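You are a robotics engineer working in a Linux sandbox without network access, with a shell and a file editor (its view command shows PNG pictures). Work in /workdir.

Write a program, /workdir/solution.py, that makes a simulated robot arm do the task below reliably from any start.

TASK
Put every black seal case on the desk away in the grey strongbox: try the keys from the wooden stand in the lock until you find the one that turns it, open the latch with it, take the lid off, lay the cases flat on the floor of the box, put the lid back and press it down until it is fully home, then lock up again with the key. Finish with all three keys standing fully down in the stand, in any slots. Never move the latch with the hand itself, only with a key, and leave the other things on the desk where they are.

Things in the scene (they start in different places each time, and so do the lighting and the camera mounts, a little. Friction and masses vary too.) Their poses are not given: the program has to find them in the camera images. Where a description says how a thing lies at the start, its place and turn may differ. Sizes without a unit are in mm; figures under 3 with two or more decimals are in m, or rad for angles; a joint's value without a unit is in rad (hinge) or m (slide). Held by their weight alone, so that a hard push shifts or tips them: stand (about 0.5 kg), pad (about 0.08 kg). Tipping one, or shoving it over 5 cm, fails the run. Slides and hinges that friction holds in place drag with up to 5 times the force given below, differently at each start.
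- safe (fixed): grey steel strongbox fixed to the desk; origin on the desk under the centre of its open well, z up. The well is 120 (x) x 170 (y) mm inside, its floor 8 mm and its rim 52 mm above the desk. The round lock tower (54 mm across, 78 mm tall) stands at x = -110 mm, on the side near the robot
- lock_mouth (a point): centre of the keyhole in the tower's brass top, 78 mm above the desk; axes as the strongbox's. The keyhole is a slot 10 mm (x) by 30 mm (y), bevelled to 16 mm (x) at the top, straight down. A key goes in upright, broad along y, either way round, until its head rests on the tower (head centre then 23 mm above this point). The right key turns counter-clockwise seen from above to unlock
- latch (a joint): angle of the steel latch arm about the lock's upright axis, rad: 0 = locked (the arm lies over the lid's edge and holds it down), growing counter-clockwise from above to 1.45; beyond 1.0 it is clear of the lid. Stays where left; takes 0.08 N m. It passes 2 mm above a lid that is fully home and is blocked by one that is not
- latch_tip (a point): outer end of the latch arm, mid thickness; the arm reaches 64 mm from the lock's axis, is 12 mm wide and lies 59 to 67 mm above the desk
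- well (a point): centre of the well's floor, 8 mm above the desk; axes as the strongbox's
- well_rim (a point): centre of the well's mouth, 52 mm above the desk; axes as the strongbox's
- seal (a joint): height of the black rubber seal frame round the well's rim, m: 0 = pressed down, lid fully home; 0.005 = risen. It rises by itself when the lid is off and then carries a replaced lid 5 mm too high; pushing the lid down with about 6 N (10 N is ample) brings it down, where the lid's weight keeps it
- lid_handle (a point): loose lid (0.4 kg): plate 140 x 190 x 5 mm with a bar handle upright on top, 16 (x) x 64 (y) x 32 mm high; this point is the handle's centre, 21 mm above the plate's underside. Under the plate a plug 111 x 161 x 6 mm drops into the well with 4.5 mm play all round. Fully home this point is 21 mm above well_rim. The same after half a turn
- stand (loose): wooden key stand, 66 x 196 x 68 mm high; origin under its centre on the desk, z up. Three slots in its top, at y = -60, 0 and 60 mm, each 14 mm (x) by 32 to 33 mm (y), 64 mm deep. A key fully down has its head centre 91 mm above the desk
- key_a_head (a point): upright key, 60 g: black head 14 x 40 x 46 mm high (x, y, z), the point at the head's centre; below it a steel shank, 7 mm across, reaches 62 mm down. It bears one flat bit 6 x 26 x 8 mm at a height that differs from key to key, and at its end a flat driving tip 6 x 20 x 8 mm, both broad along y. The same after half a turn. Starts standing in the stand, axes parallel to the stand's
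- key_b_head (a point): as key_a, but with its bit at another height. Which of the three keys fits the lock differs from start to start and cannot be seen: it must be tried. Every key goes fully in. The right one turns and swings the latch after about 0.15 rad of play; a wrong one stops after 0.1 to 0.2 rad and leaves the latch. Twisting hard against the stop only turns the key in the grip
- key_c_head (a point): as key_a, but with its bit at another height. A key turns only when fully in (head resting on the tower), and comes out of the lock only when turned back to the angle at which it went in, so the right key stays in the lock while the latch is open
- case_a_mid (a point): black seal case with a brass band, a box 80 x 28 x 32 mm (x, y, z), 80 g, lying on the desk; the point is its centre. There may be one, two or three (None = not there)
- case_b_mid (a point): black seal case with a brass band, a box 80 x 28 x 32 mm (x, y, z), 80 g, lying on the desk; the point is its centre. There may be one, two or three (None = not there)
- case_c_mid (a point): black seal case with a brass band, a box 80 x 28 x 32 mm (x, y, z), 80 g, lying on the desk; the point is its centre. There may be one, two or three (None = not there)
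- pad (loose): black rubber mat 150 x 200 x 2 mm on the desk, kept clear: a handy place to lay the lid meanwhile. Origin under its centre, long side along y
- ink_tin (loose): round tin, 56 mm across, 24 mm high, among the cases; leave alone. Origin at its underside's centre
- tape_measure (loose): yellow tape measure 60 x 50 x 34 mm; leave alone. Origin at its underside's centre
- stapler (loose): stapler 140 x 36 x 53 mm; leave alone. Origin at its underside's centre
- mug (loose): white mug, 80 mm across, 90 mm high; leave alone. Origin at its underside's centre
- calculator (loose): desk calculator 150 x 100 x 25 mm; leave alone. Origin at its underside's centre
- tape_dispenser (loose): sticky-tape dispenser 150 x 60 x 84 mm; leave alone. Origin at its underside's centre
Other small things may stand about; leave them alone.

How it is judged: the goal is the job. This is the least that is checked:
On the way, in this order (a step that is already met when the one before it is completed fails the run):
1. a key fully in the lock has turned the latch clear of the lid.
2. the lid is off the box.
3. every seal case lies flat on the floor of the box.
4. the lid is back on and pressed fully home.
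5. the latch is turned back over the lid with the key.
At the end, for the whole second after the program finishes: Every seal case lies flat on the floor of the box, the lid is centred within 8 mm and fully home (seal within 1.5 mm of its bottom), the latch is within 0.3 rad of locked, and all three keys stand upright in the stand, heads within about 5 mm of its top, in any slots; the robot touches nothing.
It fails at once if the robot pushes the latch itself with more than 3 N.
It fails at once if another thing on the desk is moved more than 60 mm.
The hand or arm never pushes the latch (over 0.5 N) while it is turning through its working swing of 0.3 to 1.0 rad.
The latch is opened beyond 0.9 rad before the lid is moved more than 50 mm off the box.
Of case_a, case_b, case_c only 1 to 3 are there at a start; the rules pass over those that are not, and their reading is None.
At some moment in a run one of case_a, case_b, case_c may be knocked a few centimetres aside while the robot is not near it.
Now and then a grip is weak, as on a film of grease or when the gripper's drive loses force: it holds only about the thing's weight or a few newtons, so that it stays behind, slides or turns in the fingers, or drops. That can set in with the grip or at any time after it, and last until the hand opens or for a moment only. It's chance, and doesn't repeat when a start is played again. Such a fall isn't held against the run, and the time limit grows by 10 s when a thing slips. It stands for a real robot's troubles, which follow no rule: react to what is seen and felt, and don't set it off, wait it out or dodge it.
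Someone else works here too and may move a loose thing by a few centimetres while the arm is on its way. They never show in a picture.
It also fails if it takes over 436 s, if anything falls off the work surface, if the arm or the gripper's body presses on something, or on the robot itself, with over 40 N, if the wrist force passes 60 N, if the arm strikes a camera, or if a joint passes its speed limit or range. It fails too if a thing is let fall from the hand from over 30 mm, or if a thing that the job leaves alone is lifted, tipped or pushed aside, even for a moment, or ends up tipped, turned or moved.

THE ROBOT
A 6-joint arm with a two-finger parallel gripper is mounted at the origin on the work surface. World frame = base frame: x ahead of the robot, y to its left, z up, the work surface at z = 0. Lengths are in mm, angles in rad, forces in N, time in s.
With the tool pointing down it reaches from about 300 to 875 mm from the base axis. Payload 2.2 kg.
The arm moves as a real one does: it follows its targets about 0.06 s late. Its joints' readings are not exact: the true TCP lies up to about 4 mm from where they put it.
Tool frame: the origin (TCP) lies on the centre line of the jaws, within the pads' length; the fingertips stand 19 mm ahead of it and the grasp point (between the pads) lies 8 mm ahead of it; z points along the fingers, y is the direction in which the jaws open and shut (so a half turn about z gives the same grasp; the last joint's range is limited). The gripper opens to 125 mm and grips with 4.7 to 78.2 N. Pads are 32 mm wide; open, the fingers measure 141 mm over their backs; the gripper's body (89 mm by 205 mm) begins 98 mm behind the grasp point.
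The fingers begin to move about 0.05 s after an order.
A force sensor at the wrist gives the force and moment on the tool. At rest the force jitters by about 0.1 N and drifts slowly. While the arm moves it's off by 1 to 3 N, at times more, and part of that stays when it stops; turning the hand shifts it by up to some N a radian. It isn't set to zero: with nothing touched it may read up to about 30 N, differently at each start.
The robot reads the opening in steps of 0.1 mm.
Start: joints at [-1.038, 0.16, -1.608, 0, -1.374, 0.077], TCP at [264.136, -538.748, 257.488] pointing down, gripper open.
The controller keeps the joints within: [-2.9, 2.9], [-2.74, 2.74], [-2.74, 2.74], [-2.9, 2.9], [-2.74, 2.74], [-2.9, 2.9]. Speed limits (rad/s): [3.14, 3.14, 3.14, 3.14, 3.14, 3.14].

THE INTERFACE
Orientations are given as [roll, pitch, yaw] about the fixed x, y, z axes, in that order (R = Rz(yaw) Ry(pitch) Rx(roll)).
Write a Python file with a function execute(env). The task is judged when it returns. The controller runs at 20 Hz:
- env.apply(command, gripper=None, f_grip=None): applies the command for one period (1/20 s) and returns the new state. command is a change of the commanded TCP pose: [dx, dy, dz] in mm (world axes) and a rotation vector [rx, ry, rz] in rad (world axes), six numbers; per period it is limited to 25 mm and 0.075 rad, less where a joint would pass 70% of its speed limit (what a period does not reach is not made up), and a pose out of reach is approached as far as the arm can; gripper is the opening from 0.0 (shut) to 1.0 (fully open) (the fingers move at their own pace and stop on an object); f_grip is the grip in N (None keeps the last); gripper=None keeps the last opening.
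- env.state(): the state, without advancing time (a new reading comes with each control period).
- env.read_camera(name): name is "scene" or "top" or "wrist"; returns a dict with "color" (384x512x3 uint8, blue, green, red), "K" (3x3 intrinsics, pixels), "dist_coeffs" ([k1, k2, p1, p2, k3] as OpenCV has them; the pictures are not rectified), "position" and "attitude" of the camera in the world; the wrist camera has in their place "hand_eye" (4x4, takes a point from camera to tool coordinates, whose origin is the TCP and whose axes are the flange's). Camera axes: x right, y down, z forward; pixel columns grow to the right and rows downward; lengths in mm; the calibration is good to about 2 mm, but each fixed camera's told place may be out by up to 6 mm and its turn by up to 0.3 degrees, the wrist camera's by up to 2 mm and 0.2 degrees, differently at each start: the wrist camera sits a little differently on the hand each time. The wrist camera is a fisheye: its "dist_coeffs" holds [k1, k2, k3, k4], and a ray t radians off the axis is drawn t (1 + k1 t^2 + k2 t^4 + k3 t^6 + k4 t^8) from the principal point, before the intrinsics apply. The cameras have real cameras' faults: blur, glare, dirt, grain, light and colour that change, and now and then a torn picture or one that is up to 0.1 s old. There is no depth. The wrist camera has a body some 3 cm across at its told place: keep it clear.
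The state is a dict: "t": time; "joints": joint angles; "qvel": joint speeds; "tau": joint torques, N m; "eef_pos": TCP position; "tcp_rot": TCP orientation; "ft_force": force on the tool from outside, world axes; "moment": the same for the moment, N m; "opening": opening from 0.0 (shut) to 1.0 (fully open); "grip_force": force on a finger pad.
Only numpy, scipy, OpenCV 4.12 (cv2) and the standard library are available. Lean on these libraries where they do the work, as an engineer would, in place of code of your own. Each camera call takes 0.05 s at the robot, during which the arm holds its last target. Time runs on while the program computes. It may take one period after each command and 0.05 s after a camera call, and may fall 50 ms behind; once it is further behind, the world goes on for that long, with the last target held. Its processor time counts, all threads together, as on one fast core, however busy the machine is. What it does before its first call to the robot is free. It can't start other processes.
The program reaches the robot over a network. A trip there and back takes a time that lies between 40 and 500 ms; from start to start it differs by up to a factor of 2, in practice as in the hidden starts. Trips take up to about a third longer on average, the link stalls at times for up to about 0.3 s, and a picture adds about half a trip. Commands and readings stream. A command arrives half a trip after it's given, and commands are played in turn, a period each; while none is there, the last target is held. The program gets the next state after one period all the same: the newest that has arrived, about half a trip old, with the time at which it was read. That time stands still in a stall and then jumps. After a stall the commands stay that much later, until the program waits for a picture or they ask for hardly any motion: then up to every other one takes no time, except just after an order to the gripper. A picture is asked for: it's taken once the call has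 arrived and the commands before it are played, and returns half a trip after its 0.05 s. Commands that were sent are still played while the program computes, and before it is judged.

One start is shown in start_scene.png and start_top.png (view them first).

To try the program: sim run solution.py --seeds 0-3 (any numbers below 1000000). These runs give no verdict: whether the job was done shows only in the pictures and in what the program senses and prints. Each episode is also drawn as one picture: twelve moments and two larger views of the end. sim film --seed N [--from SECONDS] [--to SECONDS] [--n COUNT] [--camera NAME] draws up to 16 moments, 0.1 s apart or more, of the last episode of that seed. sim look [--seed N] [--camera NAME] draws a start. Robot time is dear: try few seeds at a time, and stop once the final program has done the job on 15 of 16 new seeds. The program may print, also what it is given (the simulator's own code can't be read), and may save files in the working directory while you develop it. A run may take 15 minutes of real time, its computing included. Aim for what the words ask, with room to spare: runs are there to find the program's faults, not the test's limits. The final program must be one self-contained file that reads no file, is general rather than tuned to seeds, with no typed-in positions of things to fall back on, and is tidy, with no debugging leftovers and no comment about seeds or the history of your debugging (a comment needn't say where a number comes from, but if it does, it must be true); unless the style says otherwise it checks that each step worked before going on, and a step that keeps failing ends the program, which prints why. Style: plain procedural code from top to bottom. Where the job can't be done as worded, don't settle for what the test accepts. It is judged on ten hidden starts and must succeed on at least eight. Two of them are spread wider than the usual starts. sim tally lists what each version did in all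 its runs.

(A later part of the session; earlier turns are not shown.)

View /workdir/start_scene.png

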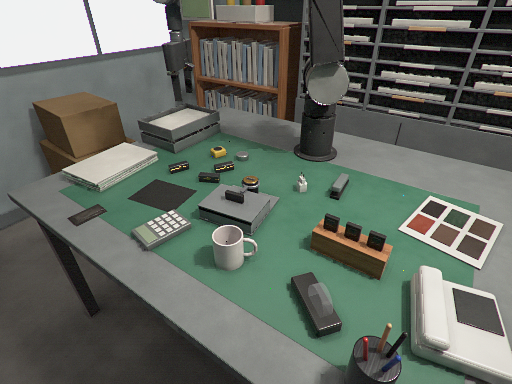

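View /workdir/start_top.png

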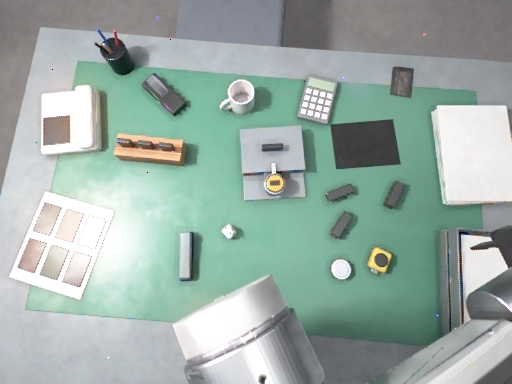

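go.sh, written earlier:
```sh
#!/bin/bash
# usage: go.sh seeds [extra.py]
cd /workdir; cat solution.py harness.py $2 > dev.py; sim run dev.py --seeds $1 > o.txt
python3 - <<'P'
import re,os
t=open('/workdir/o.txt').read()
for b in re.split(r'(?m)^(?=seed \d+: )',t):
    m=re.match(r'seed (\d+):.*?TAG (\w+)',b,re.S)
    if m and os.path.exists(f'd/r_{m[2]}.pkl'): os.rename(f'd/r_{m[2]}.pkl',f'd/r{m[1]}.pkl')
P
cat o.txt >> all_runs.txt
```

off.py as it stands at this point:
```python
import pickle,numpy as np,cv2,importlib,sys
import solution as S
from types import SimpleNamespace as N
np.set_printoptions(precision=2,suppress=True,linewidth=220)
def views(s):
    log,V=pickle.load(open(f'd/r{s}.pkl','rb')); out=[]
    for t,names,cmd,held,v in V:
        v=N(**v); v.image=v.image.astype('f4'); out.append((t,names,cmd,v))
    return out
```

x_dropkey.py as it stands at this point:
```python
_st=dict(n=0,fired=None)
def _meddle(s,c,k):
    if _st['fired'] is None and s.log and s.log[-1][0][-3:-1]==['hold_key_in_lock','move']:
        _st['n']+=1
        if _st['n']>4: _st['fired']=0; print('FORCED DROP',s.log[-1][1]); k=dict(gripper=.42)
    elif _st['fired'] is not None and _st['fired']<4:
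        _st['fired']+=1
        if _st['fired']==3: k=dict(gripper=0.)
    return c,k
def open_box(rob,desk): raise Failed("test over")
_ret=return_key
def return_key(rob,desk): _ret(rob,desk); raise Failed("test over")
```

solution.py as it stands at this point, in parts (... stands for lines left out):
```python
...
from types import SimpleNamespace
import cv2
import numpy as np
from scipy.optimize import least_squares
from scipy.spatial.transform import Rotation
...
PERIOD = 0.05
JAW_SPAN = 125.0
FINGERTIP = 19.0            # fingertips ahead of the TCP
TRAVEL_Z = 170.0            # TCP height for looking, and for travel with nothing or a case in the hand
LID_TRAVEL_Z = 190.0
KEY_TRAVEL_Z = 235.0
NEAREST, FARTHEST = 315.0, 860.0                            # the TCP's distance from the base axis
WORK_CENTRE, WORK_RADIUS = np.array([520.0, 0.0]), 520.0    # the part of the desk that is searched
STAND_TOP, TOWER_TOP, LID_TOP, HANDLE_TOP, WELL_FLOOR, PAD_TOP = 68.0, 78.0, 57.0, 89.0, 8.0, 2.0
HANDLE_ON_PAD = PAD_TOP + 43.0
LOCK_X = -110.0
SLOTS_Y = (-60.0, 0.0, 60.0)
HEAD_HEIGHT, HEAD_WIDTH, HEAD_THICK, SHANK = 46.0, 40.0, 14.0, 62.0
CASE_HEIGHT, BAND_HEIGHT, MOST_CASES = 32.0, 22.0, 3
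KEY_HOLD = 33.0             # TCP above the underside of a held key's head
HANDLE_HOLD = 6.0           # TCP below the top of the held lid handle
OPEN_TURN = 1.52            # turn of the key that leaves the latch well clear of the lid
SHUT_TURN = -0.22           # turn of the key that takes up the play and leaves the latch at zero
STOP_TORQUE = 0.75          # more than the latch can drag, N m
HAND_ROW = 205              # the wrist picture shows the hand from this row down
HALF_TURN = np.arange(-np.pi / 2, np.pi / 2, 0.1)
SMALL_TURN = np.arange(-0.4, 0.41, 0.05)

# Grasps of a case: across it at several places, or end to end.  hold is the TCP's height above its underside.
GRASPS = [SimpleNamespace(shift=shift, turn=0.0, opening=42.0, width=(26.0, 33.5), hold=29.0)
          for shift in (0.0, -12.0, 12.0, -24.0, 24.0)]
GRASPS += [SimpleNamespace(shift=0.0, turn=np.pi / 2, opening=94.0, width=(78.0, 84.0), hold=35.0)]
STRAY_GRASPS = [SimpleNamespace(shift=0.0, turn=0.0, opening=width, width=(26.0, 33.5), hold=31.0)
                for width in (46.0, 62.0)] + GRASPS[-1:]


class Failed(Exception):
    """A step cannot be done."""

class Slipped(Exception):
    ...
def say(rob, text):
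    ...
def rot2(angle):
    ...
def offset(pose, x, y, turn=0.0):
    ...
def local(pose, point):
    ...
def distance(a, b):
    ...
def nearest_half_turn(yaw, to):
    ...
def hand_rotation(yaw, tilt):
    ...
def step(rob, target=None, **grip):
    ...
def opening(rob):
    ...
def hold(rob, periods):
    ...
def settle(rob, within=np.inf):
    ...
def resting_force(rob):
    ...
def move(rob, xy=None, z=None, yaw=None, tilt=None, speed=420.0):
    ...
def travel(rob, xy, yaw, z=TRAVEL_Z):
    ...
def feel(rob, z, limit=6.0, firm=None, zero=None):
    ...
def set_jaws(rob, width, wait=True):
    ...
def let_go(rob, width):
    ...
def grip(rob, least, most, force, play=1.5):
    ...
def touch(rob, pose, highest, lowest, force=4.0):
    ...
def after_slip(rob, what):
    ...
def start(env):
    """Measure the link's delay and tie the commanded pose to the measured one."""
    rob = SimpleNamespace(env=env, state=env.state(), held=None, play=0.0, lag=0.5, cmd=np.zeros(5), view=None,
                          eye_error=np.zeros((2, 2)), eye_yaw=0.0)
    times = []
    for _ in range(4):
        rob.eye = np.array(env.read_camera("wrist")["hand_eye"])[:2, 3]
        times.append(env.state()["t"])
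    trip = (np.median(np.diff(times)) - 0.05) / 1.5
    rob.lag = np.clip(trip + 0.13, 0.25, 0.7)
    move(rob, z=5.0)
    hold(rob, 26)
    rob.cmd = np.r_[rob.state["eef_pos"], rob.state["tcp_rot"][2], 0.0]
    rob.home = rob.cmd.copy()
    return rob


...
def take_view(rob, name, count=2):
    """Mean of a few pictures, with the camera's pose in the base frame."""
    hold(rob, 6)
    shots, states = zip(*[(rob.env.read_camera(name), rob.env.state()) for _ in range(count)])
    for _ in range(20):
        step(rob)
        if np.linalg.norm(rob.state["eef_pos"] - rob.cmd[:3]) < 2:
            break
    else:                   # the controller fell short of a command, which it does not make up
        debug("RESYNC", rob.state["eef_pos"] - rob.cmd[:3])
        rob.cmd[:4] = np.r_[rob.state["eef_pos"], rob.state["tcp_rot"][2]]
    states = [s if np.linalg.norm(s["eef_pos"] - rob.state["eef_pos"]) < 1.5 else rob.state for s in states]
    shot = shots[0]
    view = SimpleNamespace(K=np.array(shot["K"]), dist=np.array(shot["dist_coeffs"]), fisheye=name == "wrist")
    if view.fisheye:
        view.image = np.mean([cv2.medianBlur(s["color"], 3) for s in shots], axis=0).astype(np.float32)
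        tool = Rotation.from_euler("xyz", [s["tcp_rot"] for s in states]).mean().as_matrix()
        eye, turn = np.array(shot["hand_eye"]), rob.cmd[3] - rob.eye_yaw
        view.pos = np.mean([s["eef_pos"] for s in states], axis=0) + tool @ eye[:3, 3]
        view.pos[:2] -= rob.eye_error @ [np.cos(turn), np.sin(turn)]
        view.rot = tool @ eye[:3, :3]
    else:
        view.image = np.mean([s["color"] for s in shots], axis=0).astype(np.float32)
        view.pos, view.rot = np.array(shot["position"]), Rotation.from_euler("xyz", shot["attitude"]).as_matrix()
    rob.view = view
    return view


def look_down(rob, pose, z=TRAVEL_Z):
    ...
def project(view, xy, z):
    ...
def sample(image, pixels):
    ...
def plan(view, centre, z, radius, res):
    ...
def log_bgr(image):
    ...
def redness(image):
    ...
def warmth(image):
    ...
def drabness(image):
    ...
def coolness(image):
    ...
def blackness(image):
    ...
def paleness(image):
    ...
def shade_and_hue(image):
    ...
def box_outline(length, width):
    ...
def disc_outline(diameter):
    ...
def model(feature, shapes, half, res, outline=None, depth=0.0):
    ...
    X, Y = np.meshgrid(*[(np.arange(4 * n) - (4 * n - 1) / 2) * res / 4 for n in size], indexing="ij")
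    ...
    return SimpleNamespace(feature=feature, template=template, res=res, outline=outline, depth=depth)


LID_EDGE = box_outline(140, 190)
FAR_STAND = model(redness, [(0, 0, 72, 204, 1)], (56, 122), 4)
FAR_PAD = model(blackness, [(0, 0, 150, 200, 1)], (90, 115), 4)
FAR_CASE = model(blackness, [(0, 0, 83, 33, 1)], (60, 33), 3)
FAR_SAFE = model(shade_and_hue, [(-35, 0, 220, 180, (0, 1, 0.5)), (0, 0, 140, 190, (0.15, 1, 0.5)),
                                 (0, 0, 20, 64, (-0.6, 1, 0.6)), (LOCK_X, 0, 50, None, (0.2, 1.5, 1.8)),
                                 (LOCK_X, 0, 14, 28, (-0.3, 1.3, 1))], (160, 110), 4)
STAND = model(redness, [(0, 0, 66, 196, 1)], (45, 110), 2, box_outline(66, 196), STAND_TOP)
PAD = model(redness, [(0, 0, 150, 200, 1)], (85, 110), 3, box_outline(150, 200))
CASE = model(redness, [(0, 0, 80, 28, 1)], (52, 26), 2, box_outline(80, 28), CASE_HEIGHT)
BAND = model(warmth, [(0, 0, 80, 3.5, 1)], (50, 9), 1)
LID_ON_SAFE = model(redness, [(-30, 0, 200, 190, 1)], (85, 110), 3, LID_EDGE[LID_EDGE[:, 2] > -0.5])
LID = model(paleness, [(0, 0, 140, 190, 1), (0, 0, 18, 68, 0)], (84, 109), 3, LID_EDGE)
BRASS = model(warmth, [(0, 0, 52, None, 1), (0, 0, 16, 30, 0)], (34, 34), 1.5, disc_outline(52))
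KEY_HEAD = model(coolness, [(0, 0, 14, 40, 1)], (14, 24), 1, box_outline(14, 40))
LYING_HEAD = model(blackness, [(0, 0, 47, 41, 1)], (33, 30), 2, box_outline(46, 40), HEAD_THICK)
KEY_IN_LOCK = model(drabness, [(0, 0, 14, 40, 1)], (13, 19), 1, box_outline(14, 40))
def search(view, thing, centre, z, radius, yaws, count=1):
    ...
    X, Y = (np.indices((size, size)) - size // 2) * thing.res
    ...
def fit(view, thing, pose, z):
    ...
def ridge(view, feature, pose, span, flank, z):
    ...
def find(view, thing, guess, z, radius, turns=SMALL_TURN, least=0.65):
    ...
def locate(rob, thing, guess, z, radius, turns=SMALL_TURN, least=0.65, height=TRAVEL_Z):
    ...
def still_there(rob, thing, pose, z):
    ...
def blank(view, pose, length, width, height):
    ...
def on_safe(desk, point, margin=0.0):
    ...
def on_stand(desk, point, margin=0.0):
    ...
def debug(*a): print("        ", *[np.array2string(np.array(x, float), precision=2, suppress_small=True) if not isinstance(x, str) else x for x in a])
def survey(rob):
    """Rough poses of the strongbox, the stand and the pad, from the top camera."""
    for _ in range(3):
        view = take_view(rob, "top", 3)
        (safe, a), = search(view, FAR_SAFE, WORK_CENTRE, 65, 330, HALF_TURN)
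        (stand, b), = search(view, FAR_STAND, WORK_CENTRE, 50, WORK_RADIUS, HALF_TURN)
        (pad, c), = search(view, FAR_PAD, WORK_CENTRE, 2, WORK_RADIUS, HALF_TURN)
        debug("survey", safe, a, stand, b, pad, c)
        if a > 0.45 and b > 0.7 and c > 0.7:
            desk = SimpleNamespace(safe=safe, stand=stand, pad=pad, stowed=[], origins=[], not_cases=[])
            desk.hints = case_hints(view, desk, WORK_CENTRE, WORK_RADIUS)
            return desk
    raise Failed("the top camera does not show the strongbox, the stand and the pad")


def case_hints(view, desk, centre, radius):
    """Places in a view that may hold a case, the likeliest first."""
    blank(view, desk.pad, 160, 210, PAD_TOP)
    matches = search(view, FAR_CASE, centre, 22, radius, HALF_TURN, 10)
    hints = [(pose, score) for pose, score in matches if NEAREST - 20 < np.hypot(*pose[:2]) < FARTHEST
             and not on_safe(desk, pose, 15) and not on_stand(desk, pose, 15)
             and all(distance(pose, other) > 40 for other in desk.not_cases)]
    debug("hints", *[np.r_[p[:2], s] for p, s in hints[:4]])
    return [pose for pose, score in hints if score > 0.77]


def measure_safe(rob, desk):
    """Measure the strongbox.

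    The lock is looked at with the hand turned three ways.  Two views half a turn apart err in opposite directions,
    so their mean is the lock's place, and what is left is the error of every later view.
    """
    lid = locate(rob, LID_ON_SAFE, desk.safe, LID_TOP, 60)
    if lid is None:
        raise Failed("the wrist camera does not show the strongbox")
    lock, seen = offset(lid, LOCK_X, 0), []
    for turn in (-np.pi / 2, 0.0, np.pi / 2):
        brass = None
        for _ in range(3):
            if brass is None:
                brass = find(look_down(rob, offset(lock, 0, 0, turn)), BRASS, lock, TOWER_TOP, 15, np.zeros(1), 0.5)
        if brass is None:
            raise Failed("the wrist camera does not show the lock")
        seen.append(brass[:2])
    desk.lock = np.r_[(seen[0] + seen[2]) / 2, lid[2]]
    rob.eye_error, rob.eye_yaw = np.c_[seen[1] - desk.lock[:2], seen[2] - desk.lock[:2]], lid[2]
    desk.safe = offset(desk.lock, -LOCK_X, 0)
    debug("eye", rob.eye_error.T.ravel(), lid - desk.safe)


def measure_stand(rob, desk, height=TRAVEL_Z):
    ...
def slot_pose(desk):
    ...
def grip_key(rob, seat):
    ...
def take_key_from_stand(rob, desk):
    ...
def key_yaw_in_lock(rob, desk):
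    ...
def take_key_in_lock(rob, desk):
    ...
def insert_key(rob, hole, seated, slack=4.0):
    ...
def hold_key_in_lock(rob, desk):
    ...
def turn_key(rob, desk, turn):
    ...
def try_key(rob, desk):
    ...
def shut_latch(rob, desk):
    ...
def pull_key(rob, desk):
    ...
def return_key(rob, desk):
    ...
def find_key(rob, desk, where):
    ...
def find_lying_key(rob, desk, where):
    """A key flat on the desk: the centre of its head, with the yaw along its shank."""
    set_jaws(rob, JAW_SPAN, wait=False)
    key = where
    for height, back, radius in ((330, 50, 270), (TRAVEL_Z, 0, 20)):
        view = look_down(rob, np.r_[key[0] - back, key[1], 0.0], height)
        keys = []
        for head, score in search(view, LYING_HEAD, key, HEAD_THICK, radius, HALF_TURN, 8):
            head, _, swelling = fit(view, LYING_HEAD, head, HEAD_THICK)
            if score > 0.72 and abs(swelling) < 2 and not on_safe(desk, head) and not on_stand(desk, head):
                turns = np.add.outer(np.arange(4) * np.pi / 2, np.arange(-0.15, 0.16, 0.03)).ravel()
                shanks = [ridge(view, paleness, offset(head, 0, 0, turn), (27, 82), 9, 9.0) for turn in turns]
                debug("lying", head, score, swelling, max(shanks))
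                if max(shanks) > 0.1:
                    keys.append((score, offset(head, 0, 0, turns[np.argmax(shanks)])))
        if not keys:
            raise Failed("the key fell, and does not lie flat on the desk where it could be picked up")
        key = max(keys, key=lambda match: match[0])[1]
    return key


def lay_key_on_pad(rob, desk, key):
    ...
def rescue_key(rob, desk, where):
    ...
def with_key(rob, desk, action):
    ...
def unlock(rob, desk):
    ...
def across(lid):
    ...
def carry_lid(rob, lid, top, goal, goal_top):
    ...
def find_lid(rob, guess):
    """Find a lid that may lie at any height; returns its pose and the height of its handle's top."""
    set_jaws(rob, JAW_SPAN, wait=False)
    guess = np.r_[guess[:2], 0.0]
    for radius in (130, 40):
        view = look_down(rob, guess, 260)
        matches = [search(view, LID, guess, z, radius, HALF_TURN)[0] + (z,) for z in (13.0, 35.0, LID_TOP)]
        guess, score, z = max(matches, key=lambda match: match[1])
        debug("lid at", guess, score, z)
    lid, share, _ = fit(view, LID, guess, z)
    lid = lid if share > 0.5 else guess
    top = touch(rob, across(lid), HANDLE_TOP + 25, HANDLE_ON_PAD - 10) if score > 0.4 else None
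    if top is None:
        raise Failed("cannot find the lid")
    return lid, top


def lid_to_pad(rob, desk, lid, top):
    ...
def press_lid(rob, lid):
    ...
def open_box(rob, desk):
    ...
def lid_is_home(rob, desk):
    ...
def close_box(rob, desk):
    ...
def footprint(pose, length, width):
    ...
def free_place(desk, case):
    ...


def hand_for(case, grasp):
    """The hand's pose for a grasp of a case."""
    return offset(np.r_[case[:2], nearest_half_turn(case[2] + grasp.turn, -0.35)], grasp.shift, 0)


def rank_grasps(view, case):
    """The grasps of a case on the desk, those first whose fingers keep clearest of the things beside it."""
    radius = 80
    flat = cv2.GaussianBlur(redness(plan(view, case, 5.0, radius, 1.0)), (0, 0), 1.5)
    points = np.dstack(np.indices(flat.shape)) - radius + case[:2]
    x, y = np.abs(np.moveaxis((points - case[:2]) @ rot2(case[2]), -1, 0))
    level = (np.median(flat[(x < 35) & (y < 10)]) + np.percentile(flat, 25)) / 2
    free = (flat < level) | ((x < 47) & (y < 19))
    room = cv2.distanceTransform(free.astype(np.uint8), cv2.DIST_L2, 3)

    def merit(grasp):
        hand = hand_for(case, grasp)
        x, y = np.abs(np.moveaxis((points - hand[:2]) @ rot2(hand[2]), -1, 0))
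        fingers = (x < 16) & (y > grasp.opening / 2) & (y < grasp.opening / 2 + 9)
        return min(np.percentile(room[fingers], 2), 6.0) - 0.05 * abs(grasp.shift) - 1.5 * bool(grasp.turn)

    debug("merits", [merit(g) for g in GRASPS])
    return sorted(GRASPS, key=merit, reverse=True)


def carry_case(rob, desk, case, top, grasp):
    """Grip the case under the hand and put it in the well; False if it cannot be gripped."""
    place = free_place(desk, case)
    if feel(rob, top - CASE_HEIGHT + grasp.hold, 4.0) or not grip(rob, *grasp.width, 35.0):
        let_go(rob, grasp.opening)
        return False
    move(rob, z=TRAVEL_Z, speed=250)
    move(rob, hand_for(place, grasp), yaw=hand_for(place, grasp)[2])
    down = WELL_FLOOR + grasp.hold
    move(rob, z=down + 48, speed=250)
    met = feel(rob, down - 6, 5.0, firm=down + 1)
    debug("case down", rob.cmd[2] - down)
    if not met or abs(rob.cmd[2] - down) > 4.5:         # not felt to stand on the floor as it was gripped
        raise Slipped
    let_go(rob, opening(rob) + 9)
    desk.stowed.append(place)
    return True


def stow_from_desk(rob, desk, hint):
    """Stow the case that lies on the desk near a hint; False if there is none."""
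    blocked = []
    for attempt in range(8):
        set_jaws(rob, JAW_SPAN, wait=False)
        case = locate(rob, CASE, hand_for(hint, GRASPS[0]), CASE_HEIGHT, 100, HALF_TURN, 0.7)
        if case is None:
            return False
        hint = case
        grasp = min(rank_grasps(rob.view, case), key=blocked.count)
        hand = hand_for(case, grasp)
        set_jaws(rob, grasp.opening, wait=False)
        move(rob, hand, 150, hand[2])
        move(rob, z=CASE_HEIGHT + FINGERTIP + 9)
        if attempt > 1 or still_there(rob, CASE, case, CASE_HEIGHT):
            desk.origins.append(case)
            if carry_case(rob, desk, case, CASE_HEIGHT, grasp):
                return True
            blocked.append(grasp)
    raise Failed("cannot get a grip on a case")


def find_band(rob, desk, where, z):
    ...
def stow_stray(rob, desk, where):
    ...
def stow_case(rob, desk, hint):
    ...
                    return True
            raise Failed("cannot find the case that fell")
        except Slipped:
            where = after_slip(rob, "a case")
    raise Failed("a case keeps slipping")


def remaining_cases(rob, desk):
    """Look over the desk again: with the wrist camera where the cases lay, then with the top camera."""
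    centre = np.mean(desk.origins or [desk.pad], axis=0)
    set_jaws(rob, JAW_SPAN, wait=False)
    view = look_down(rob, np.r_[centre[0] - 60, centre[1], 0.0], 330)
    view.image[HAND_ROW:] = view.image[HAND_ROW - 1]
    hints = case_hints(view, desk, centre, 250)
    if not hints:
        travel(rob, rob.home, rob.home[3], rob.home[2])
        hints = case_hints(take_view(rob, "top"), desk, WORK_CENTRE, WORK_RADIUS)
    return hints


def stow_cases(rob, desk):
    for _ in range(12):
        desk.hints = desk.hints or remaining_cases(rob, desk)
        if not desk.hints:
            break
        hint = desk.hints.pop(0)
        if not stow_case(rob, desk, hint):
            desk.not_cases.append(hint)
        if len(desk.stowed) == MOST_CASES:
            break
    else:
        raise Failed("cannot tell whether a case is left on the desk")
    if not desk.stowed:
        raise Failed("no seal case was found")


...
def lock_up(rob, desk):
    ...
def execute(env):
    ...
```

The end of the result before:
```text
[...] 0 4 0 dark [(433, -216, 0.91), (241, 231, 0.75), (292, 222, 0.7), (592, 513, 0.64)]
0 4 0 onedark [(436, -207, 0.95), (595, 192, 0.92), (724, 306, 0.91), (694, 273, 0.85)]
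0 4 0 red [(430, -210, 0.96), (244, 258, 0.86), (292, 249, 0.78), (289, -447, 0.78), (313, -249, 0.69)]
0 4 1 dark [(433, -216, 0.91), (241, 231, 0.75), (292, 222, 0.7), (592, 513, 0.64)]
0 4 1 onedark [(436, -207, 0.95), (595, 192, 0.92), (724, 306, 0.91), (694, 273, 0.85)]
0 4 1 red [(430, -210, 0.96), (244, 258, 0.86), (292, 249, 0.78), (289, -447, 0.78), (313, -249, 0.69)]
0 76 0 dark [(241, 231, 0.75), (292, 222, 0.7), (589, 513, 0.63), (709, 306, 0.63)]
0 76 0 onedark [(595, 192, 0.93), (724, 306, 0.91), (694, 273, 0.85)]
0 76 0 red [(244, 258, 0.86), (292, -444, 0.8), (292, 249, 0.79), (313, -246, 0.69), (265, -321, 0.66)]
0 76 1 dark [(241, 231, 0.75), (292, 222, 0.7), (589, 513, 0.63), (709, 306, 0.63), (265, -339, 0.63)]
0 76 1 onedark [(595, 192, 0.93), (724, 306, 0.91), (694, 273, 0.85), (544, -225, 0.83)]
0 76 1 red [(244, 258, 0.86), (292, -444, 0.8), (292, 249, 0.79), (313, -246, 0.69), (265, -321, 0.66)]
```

```bash
cd /workdir; python3 - <<'E'
import pickle,numpy as np
for s in (0,20,31,40,41,42,43,44,45):
    log,V=pickle.load(open(f'd/r{s}.pkl','rb')); runs=[];cur=[]
    for n,c,k,st in log:
        if n[-2]=='turn_key' or n[-3:-1]==['turn_key','move']: cur.append((st['tcp_rot'][2],st['moment'][2],st['opening']*125,st['grip_force'],c[3]))
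        elif cur: runs.append(np.array(cur));cur=[]
    o=[]
    for r in runs:
        way=np.sign(r[min(5,len(r)-1),4]-r[0,4]) or 1; t=-way*r[:,1]
        o.append('%+.2f rise %.2f open %.1f g %.0f'%(r[-1,0]-r[0,0],max(t[i]-t[:i+1][way*(r[i,0]-r[:i+1,0])<.35].min() for i in range(len(r))),r[:,2].max(),r[:,3].min()))
    print(s,' | '.join(o))
exec(open('ed.py').read())
rep('''BAND = model''','''BESIDE = 6.5                # a case that touches something along one side: its centre in a template without that side
CASE_EDGE = box_outline(80, 28)
CASE_BESIDE = model(redness, [(0, BESIDE, 81, 29, 1)], (53, 20), 2, CASE_EDGE[CASE_EDGE[:, 3] < 0.5] + [0, BESIDE, 0, 0],
                    CASE_HEIGHT)
BAND = model''')
rep('''FAR_SAFE = model''','''FAR_CASE_BY_HUE = model(redness, [(0, 0, 83, 33, 1)], (55, 29), 3)
FAR_SAFE = model''')
between('def case_hints','def measure_safe','''def case_hints(view, thing, desk, centre, radius):
    """Places in a view that may hold a case, the likeliest first, as (pose, correlation)."""
    blank(view, desk.pad, 153, 203, PAD_TOP)
    hints = [(pose, score) for pose, score in search(view, thing, centre, 22, radius, HALF_TURN, 10)
             if NEAREST - 20 < np.hypot(*pose[:2]) < FARTHEST and not on_safe(desk, pose, 8)
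             and not on_stand(desk, pose, 15) and all(distance(pose, other) > 40 for other in desk.not_cases)]
    debug("hints", *[np.r_[p[:2], s] for p, s in hints[:4]])
    return [(pose, score) for pose, score in hints if score > 0.77]


''')
rep('''            desk.hints = case_hints(view, desk, WORK_CENTRE, WORK_RADIUS)
''','''            hints = case_hints(view, FAR_CASE, desk, WORK_CENTRE, WORK_RADIUS)
            desk.hints = [pose for pose, _ in hints]
            desk.sure_cases = min(MOST_CASES, sum(score > 0.87 for _, score in hints))
''')
between('def remaining_cases','def stow_cases','''def remaining_cases(rob, desk):
    """Look over the desk again: with the wrist camera where the cases lay, then with the top camera."""
    centre = np.r_[np.mean(desk.origins + [desk.pad], axis=0)[:2], 0.0]
    set_jaws(rob, JAW_SPAN, wait=False)
    view = look_down(rob, centre, 370)
    view.image[HAND_ROW:] = view.image[HAND_ROW - 1]
    hints = case_hints(view, FAR_CASE_BY_HUE, desk, centre, 260)
    if not hints:
        travel(rob, rob.home, rob.home[3], rob.home[2])
        hints = case_hints(take_view(rob, "top"), FAR_CASE, desk, WORK_CENTRE, WORK_RADIUS)
    return [pose for pose, _ in hints]


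''')
rep('''    if not desk.stowed:
        raise Failed("no seal case was found")''','''    if len(desk.stowed) < max(1, desk.sure_cases):
        raise Failed(f"only {len(desk.stowed)} case(s) could be found")''')
rep('''def stow_from_desk''','''def locate_case(rob, desk, guess):
    """Look for a case on the desk near a guess; returns its pose and the view, or None and None."""
    set_jaws(rob, JAW_SPAN, wait=False)
    guess, misses = np.array(guess), 0
    while misses < 4:
        view = look_down(rob, hand_for(guess, GRASPS[0]))
        case = find(view, CASE, guess, CASE_HEIGHT, 100, HALF_TURN, 0.78)
        doubtful = case is None
        if doubtful:
            case = find(view, CASE_BESIDE, guess, CASE_HEIGHT, 100, np.r_[HALF_TURN, HALF_TURN + np.pi], 0.86)
            case = None if case is None else offset(case, 0, BESIDE)
        if case is None or on_safe(desk, case) or on_stand(desk, case):
            guess[2], misses = guess[2] + np.pi / 2, misses + 2     # glare falls elsewhere with the hand turned
        elif distance(case, guess) > 25:
            guess, misses = case, misses + 0.75
        else:
            top = touch(rob, hand_for(case, GRASPS[0]), 60, 22, 3.0) if doubtful else CASE_HEIGHT
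            return (case, view) if top is not None and abs(top - CASE_HEIGHT + 1) < 5 else (None, None)
    return None, None


def stow_from_desk''')
between('''        set_jaws(rob, JAW_SPAN, wait=False)
        case = locate(rob, CASE, hand_for''','''        if case is None:
            return False''','''        case, view = locate_case(rob, desk, hint)
''')
rep('rank_grasps(rob.view, case)','rank_grasps(view, case)')
rep('''    rob.view = view
''','')
rep('cmd=np.zeros(5), view=None,','cmd=np.zeros(5),')
rep('''        move(rob, hand, 150, hand[2])
''','''        move(rob, hand, min(150, rob.cmd[2]), hand[2]) if False else travel(rob, hand, hand[2], 150)
''')
rep('move(rob, hand, min(150, rob.cmd[2]), hand[2]) if False else ','')
rep('''GRASPS += [SimpleNamespace(shift=0.0, turn=np.pi / 2, opening=94.0, width=(78.0, 84.0), hold=35.0)]
''','''GRASPS += [SimpleNamespace(shift=shift, turn=np.pi / 2, opening=94.0, width=(78.0, 84.0), hold=35.0)
           for shift in (-7.0, 7.0, 0.0)]
''')
rep('''(y > grasp.opening / 2) & (y < grasp.opening / 2 + 9)''','''(y > grasp.opening / 2 - 2 - 8 * bool(grasp.turn)) & (y < grasp.opening / 2 + 9)''')
rep('''    for height, back, radius in ((330, 50, 270), (TRAVEL_Z, 0, 20)):
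        view = look_down(rob, np.r_[key[0] - back, key[1], 0.0], height)''','''    for height, radius in ((360, 270), (TRAVEL_Z, 20)):
        view = look_down(rob, np.r_[key[:2], 0.0], height)''')
rep('''            if score > 0.72 and abs(swelling) < 2 and not on_safe(desk, head) and not on_stand(desk, head):''','''            raised = on_stand(desk, head) or on_safe(desk, head) and local(desk.safe, head)[0] > -85
            if score > 0.72 and abs(swelling) < 2 and not raised and distance(head, desk.lock) > 45:''')
save()
E
cat > x_drop2.py <<'E'
import os as _os
_st=dict(case=dict(n=0,at=int(_os.urandom(1)[0]/255*22)+2,f=None),lid=dict(n=0,at=int(_os.urandom(1)[0]/255*24)+2,f=None))
def _meddle(s,c,k):
    if not s.log: return c,k
    n,cmd,_,st=s.log[-1]
    for what,fn,z,op in (('case','carry_case',169.9,.36),('lid','carry_lid',189.9,.3)):
        d=_st[what]
        if d['f'] is None and n[-3:-1]==[fn,'move'] and cmd[2]>z and st['grip_force']>10:
            d['n']+=1
            if d['n']>d['at']: d['f']=0; print('FORCED DROP',what,cmd.round()); k=dict(gripper=op)
        elif d['f'] is not None and d['f']<4:
            d['f']+=1
            if d['f']==3: k=dict(gripper=0.)
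    return c,k
def lock_up(rob,desk): raise Failed("test over")
E
./go.sh 42,41,43,0 x_drop2.py; grep -vE "survey|lag|eye|band|grip [0-9]" o.txt | awk '/^seed/{p=0;print} /peaks/{print} /unlocked/{p=1} p'
```

```text
0 +1.50 rise 0.45 open 39.8 g 35 | -1.65 rise 0.44 open 39.8 g 35
20 +0.29 rise 1.52 open 39.8 g 35 | +1.51 rise 0.40 open 39.8 g 35 | -1.67 rise 0.44 open 39.8 g 35
31 +1.50 rise 0.43 open 39.8 g 35
40 +0.28 rise 1.66 open 39.8 g 35 | +1.51 rise 0.29 open 39.8 g 35 | -1.66 rise 0.26 open 39.8 g 35
41 +1.50 rise 0.20 open 39.8 g 35 | -1.68 rise 0.19 open 39.8 g 35
42 +0.27 rise 1.66 open 39.8 g 35 | +0.27 rise 1.61 open 39.8 g 35 | +1.51 rise 0.18 open 39.8 g 35 | -0.58 rise 0.17 open 40.7 g 8 | -1.09 rise 0.15 open 39.8 g 35
43 +1.51 rise 0.32 open 39.8 g 35 | -1.66 rise 0.31 open 39.8 g 35
44 +0.27 rise 1.45 open 39.8 g 35 | +0.29 rise 1.56 open 39.8 g 35 | +1.51 rise 0.33 open 39.8 g 35 | -1.68 rise 0.29 open 39.8 g 35
45 +0.27 rise 1.57 open 39.8 g 35 | +0.29 rise 1.68 open 39.8 g 35 | +1.34 rise 0.13 open 39.8 g 35 | -1.69 rise 0.15 open 39.8 g 35
seed 42: ran (194.92 s, 0.62 s of it while the program computed)
  peaks (forces smoothed over 0.04 s; joint_speed as a share of its limit): {'wrist_N': 28.06, 'joint_speed': 0.53}; upsets: ['case_a knocked at 36.6 s']
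     101.7 s  unlocked with the key from slot 3
             find [ 539.13 -339.43   -0.01] 0.87 0.97 -2.25
             touch 1. 89.76
    FORCED DROP lid [ 556. -167.  190.   -2.    0.]
     115.8 s  the lid slipped
             lid at [ 519.07 -201.53   -0.27] 0.83 13.
             lid at [ 519.07 -201.53   -0.27] 0.85 13.
             touch 1. 52.58
     131.5 s  the lid slipped
             lid at [ 514.51 -199.49   -0.27] 0.86 13.
             lid at [ 514.51 -199.49   -0.27] 0.85 13.
             touch 1. 52.7
     148.1 s  the lid slipped
             lid at [ 509.49 -197.86   -0.27] 0.86 13.
             lid at [ 509.49 -197.86   -0.27] 0.85 13.
             touch 1. 52.96
     164.7 s  the lid slipped
             lid at [ 504.42 -196.38   -0.27] 0.86 13.
             lid at [ 504.42 -196.38   -0.27] 0.86 13.
             touch 1. 53.15
     181.2 s  the lid slipped
             lid at [ 499.04 -194.8    -0.27] 0.86 13.
             lid at [ 499.04 -194.8    -0.27] 0.85 13.
             touch 1. 53.1
     193.4 s  stopped: cannot lay the lid on the pad
    TAG c0d9b65d
seed 41: ran (186.53 s, 0.58 s of it while the program computed)
  peaks (forces smoothed over 0.04 s; joint_speed as a share of its limit): {'wrist_N': 23.08, 'joint_speed': 0.53}; upsets: ['case_a was moved 15 mm at 5.9 s']
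      39.8 s  unlocked with the key from slot 1
             find [ 546.33 -401.72   -0.39] 0.94 0.96 -2.31
             touch 1. 89.78
    FORCED DROP lid [573. -47. 190.  -2.   0.]
      54.7 s  the lid slipped
             lid at [ 562.45 -107.04   -0.07] 0.68 35.
             lid at [ 562.45 -107.04   -0.07] 0.71 35.
             touch 1. 86.54
             lid down 0.57
      95.9 s  the lid is off
             find [ 422.21 -324.8    -0.07] 0.97 0.93 -0.75
             merits [6.   5.4  5.4  4.8  4.8  4.15 4.15 4.5 ]
             still [1.79 0.1  0.  ] 0.96
    FORCED DROP case [ 486. -151.  170.    0.    0.]
     106.8 s  a case slipped
             find [ 458.94 -126.79   -0.87] 0.95 0.86 -0.03
             find [ 457.48 -127.08   -0.87] 0.95 0.96 -0.66
             merits [ 6.    4.22  5.4  -1.2   4.8   4.15  1.88  4.5 ]
             still [ 2.63 -0.54  0.01] 0.97
             case down -0.08
             find [ 455.21 -231.68   -1.32] 0.96 0.77 0.03
             merits [6.   5.4  5.4  4.8  4.8  4.15 4.15 4.5 ]
             still [ 1.75 -1.15 -0.03] 0.86
             case down 0.04
             find [ 603.18 -265.17    1.3 ] 0.88 0.83 0.03
             merits [ 6.    5.4   5.4   4.8   4.8  -1.85 -1.85 -1.5 ]
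             still [ 1.49 -0.5   0.02] 0.79
             case down -0.13
     159.1 s  3 case(s) stowed
             find [ 543.44 -416.49   -0.39] 0.84 0.94 1.06
             lid down -0.4
             find [578.88  29.39   0.16] 0.94 0.99 0.84
             lid [-0.53 -1.1   0.  ]
             touch 1. 89.79
     185.0 s  the lid is home
     185.0 s  stopped: test over
    TAG 30321cd4
seed 43: ran (199.42 s, 0.56 s of it while the program computed)
  peaks (forces smoothed over 0.04 s; joint_speed as a share of its limit): {'wrist_N': 28.04, 'joint_speed': 0.53}; upsets: ['case_c knocked at 35.2 s']
      39.6 s  unlocked with the key from slot 1
             find [ 653.61 -278.65   -0.03] 0.96 1. -2.31
             touch 1. 89.76
    FORCED DROP lid [585. -78. 190.  -1.   0.]
      54.0 s  the lid slipped
             lid at [ 599.78 -124.57    0.03] 0.56 35.
             lid at [ 599.78 -124.57    0.03] 0.59 35.
             touch 1. 97.5
             lid down 5.23
             lid at [ 653.61 -305.65   -0.07] 0.92 13.
             lid at [ 653.61 -302.65   -0.07] 0.93 13.
             touch 1. 45.98
             lid down 0.75
      99.7 s  the lid is off
             find [ 538.42 -248.92   -0.58] 0.83 0.97 -0.43
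             merits [ 6.    5.4   5.4   4.8  -1.2  -1.85 -1.85 -1.5 ]
             still [ 0.99  0.99 -0.02] 0.81
    FORCED DROP case [ 548. -124.  170.   -0.    0.]
     109.6 s  a case slipped
             touch 1. 36.62
             find [ 516.31 -364.88    1.23] 0.96 0.89 -0.89
             merits [6.   5.4  5.4  4.8  4.8  4.15 4.15 4.5 ]
             still [ 1.43 -0.04 -0.01] 0.87
             case down 18.5
     140.7 s  a case slipped
             touch 1. 36.66
             find [ 358.94 -340.76    0.65] 0.96 0.87 -0.06
             find [ 358.22 -341.01    0.65] 0.96 0.84 0.69
             merits [6.   5.4  5.4  4.8  4.8  4.15 4.15 4.5 ]
             still [1.91 0.94 0.03] 0.86
             case down 0.03
     173.3 s  3 case(s) stowed
             find [ 653.53 -279.07   -0.03] 0.94 1. 0.7
             lid down -0.41
             find [568.18 -28.17   0.17] 0.96 1. 0.72
             lid [ 0.36 -0.98  0.  ]
             touch 1. 89.76
     197.9 s  the lid is home
     197.9 s  stopped: test over
    TAG 5870ddb6
seed 0: ran (130.03 s, 0.62 s of it while the program computed)
  peaks (forces smoothed over 0.04 s; joint_speed as a share of its limit): {'wrist_N': 28.81, 'joint_speed': 0.54}; upsets: ['case_c knocked at 51.5 s']
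      36.5 s  unlocked with the key from slot 1
             find [ 619.58 -309.32    0.34] 0.88 0.99 -2.45
             touch 1. 89.77
    FORCED DROP lid [ 604. -220.  190.   -1.    0.]
      50.0 s  the lid slipped
             lid at [ 654.52 -269.42    0.33] 0.9 13.
             lid at [ 654.52 -269.42    0.33] 0.91 13.
             touch 1. 45.95
             lid down 0.48
      72.7 s  the lid is off
             find [ 437.27 -261.     -0.46] 0.92 0.91 -0.47
             find [ 436.71 -261.03   -0.45] 0.96 0.73 0.02
             merits [6.   5.4  5.4  4.8  4.8  4.15 4.15 4.5 ]
             still [ 1.78 -0.3  -0.01] 0.61
    FORCED DROP case [538. -47. 170.  -0.   0.]
      83.6 s  a case slipped
             touch 1. 40.8
             case down 0.45
             hints [ 558.15 -174.18    0.67] [ 480.15 -381.18    0.67] [ 528.15 -192.18    0.58] [ 687.15 -108.18    0.57]
             hints [241.   231.     0.75] [292.  222.    0.7] [592.   513.     0.63]
     104.8 s  1 case(s) stowed
             find [ 619.18 -310.43    0.35] 0.88 1. 1.21
             lid down -0.6
             find [567.14 -10.91  -0.24] 0.92 0.98 1.08
             lid [-0.39 -1.55  0.  ]
             touch 1. 89.77
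     128.6 s  the lid is home
     128.6 s  stopped: test over
    TAG 26562234
seed 0 drawn, picture: /workdir/pics/film_61_0.png
seed 41 drawn, picture: /workdir/pics/film_61_41.png
seed 42 drawn, picture: /workdir/pics/film_61_42.png
seed 43 drawn, picture: /workdir/pics/film_61_43.png
```

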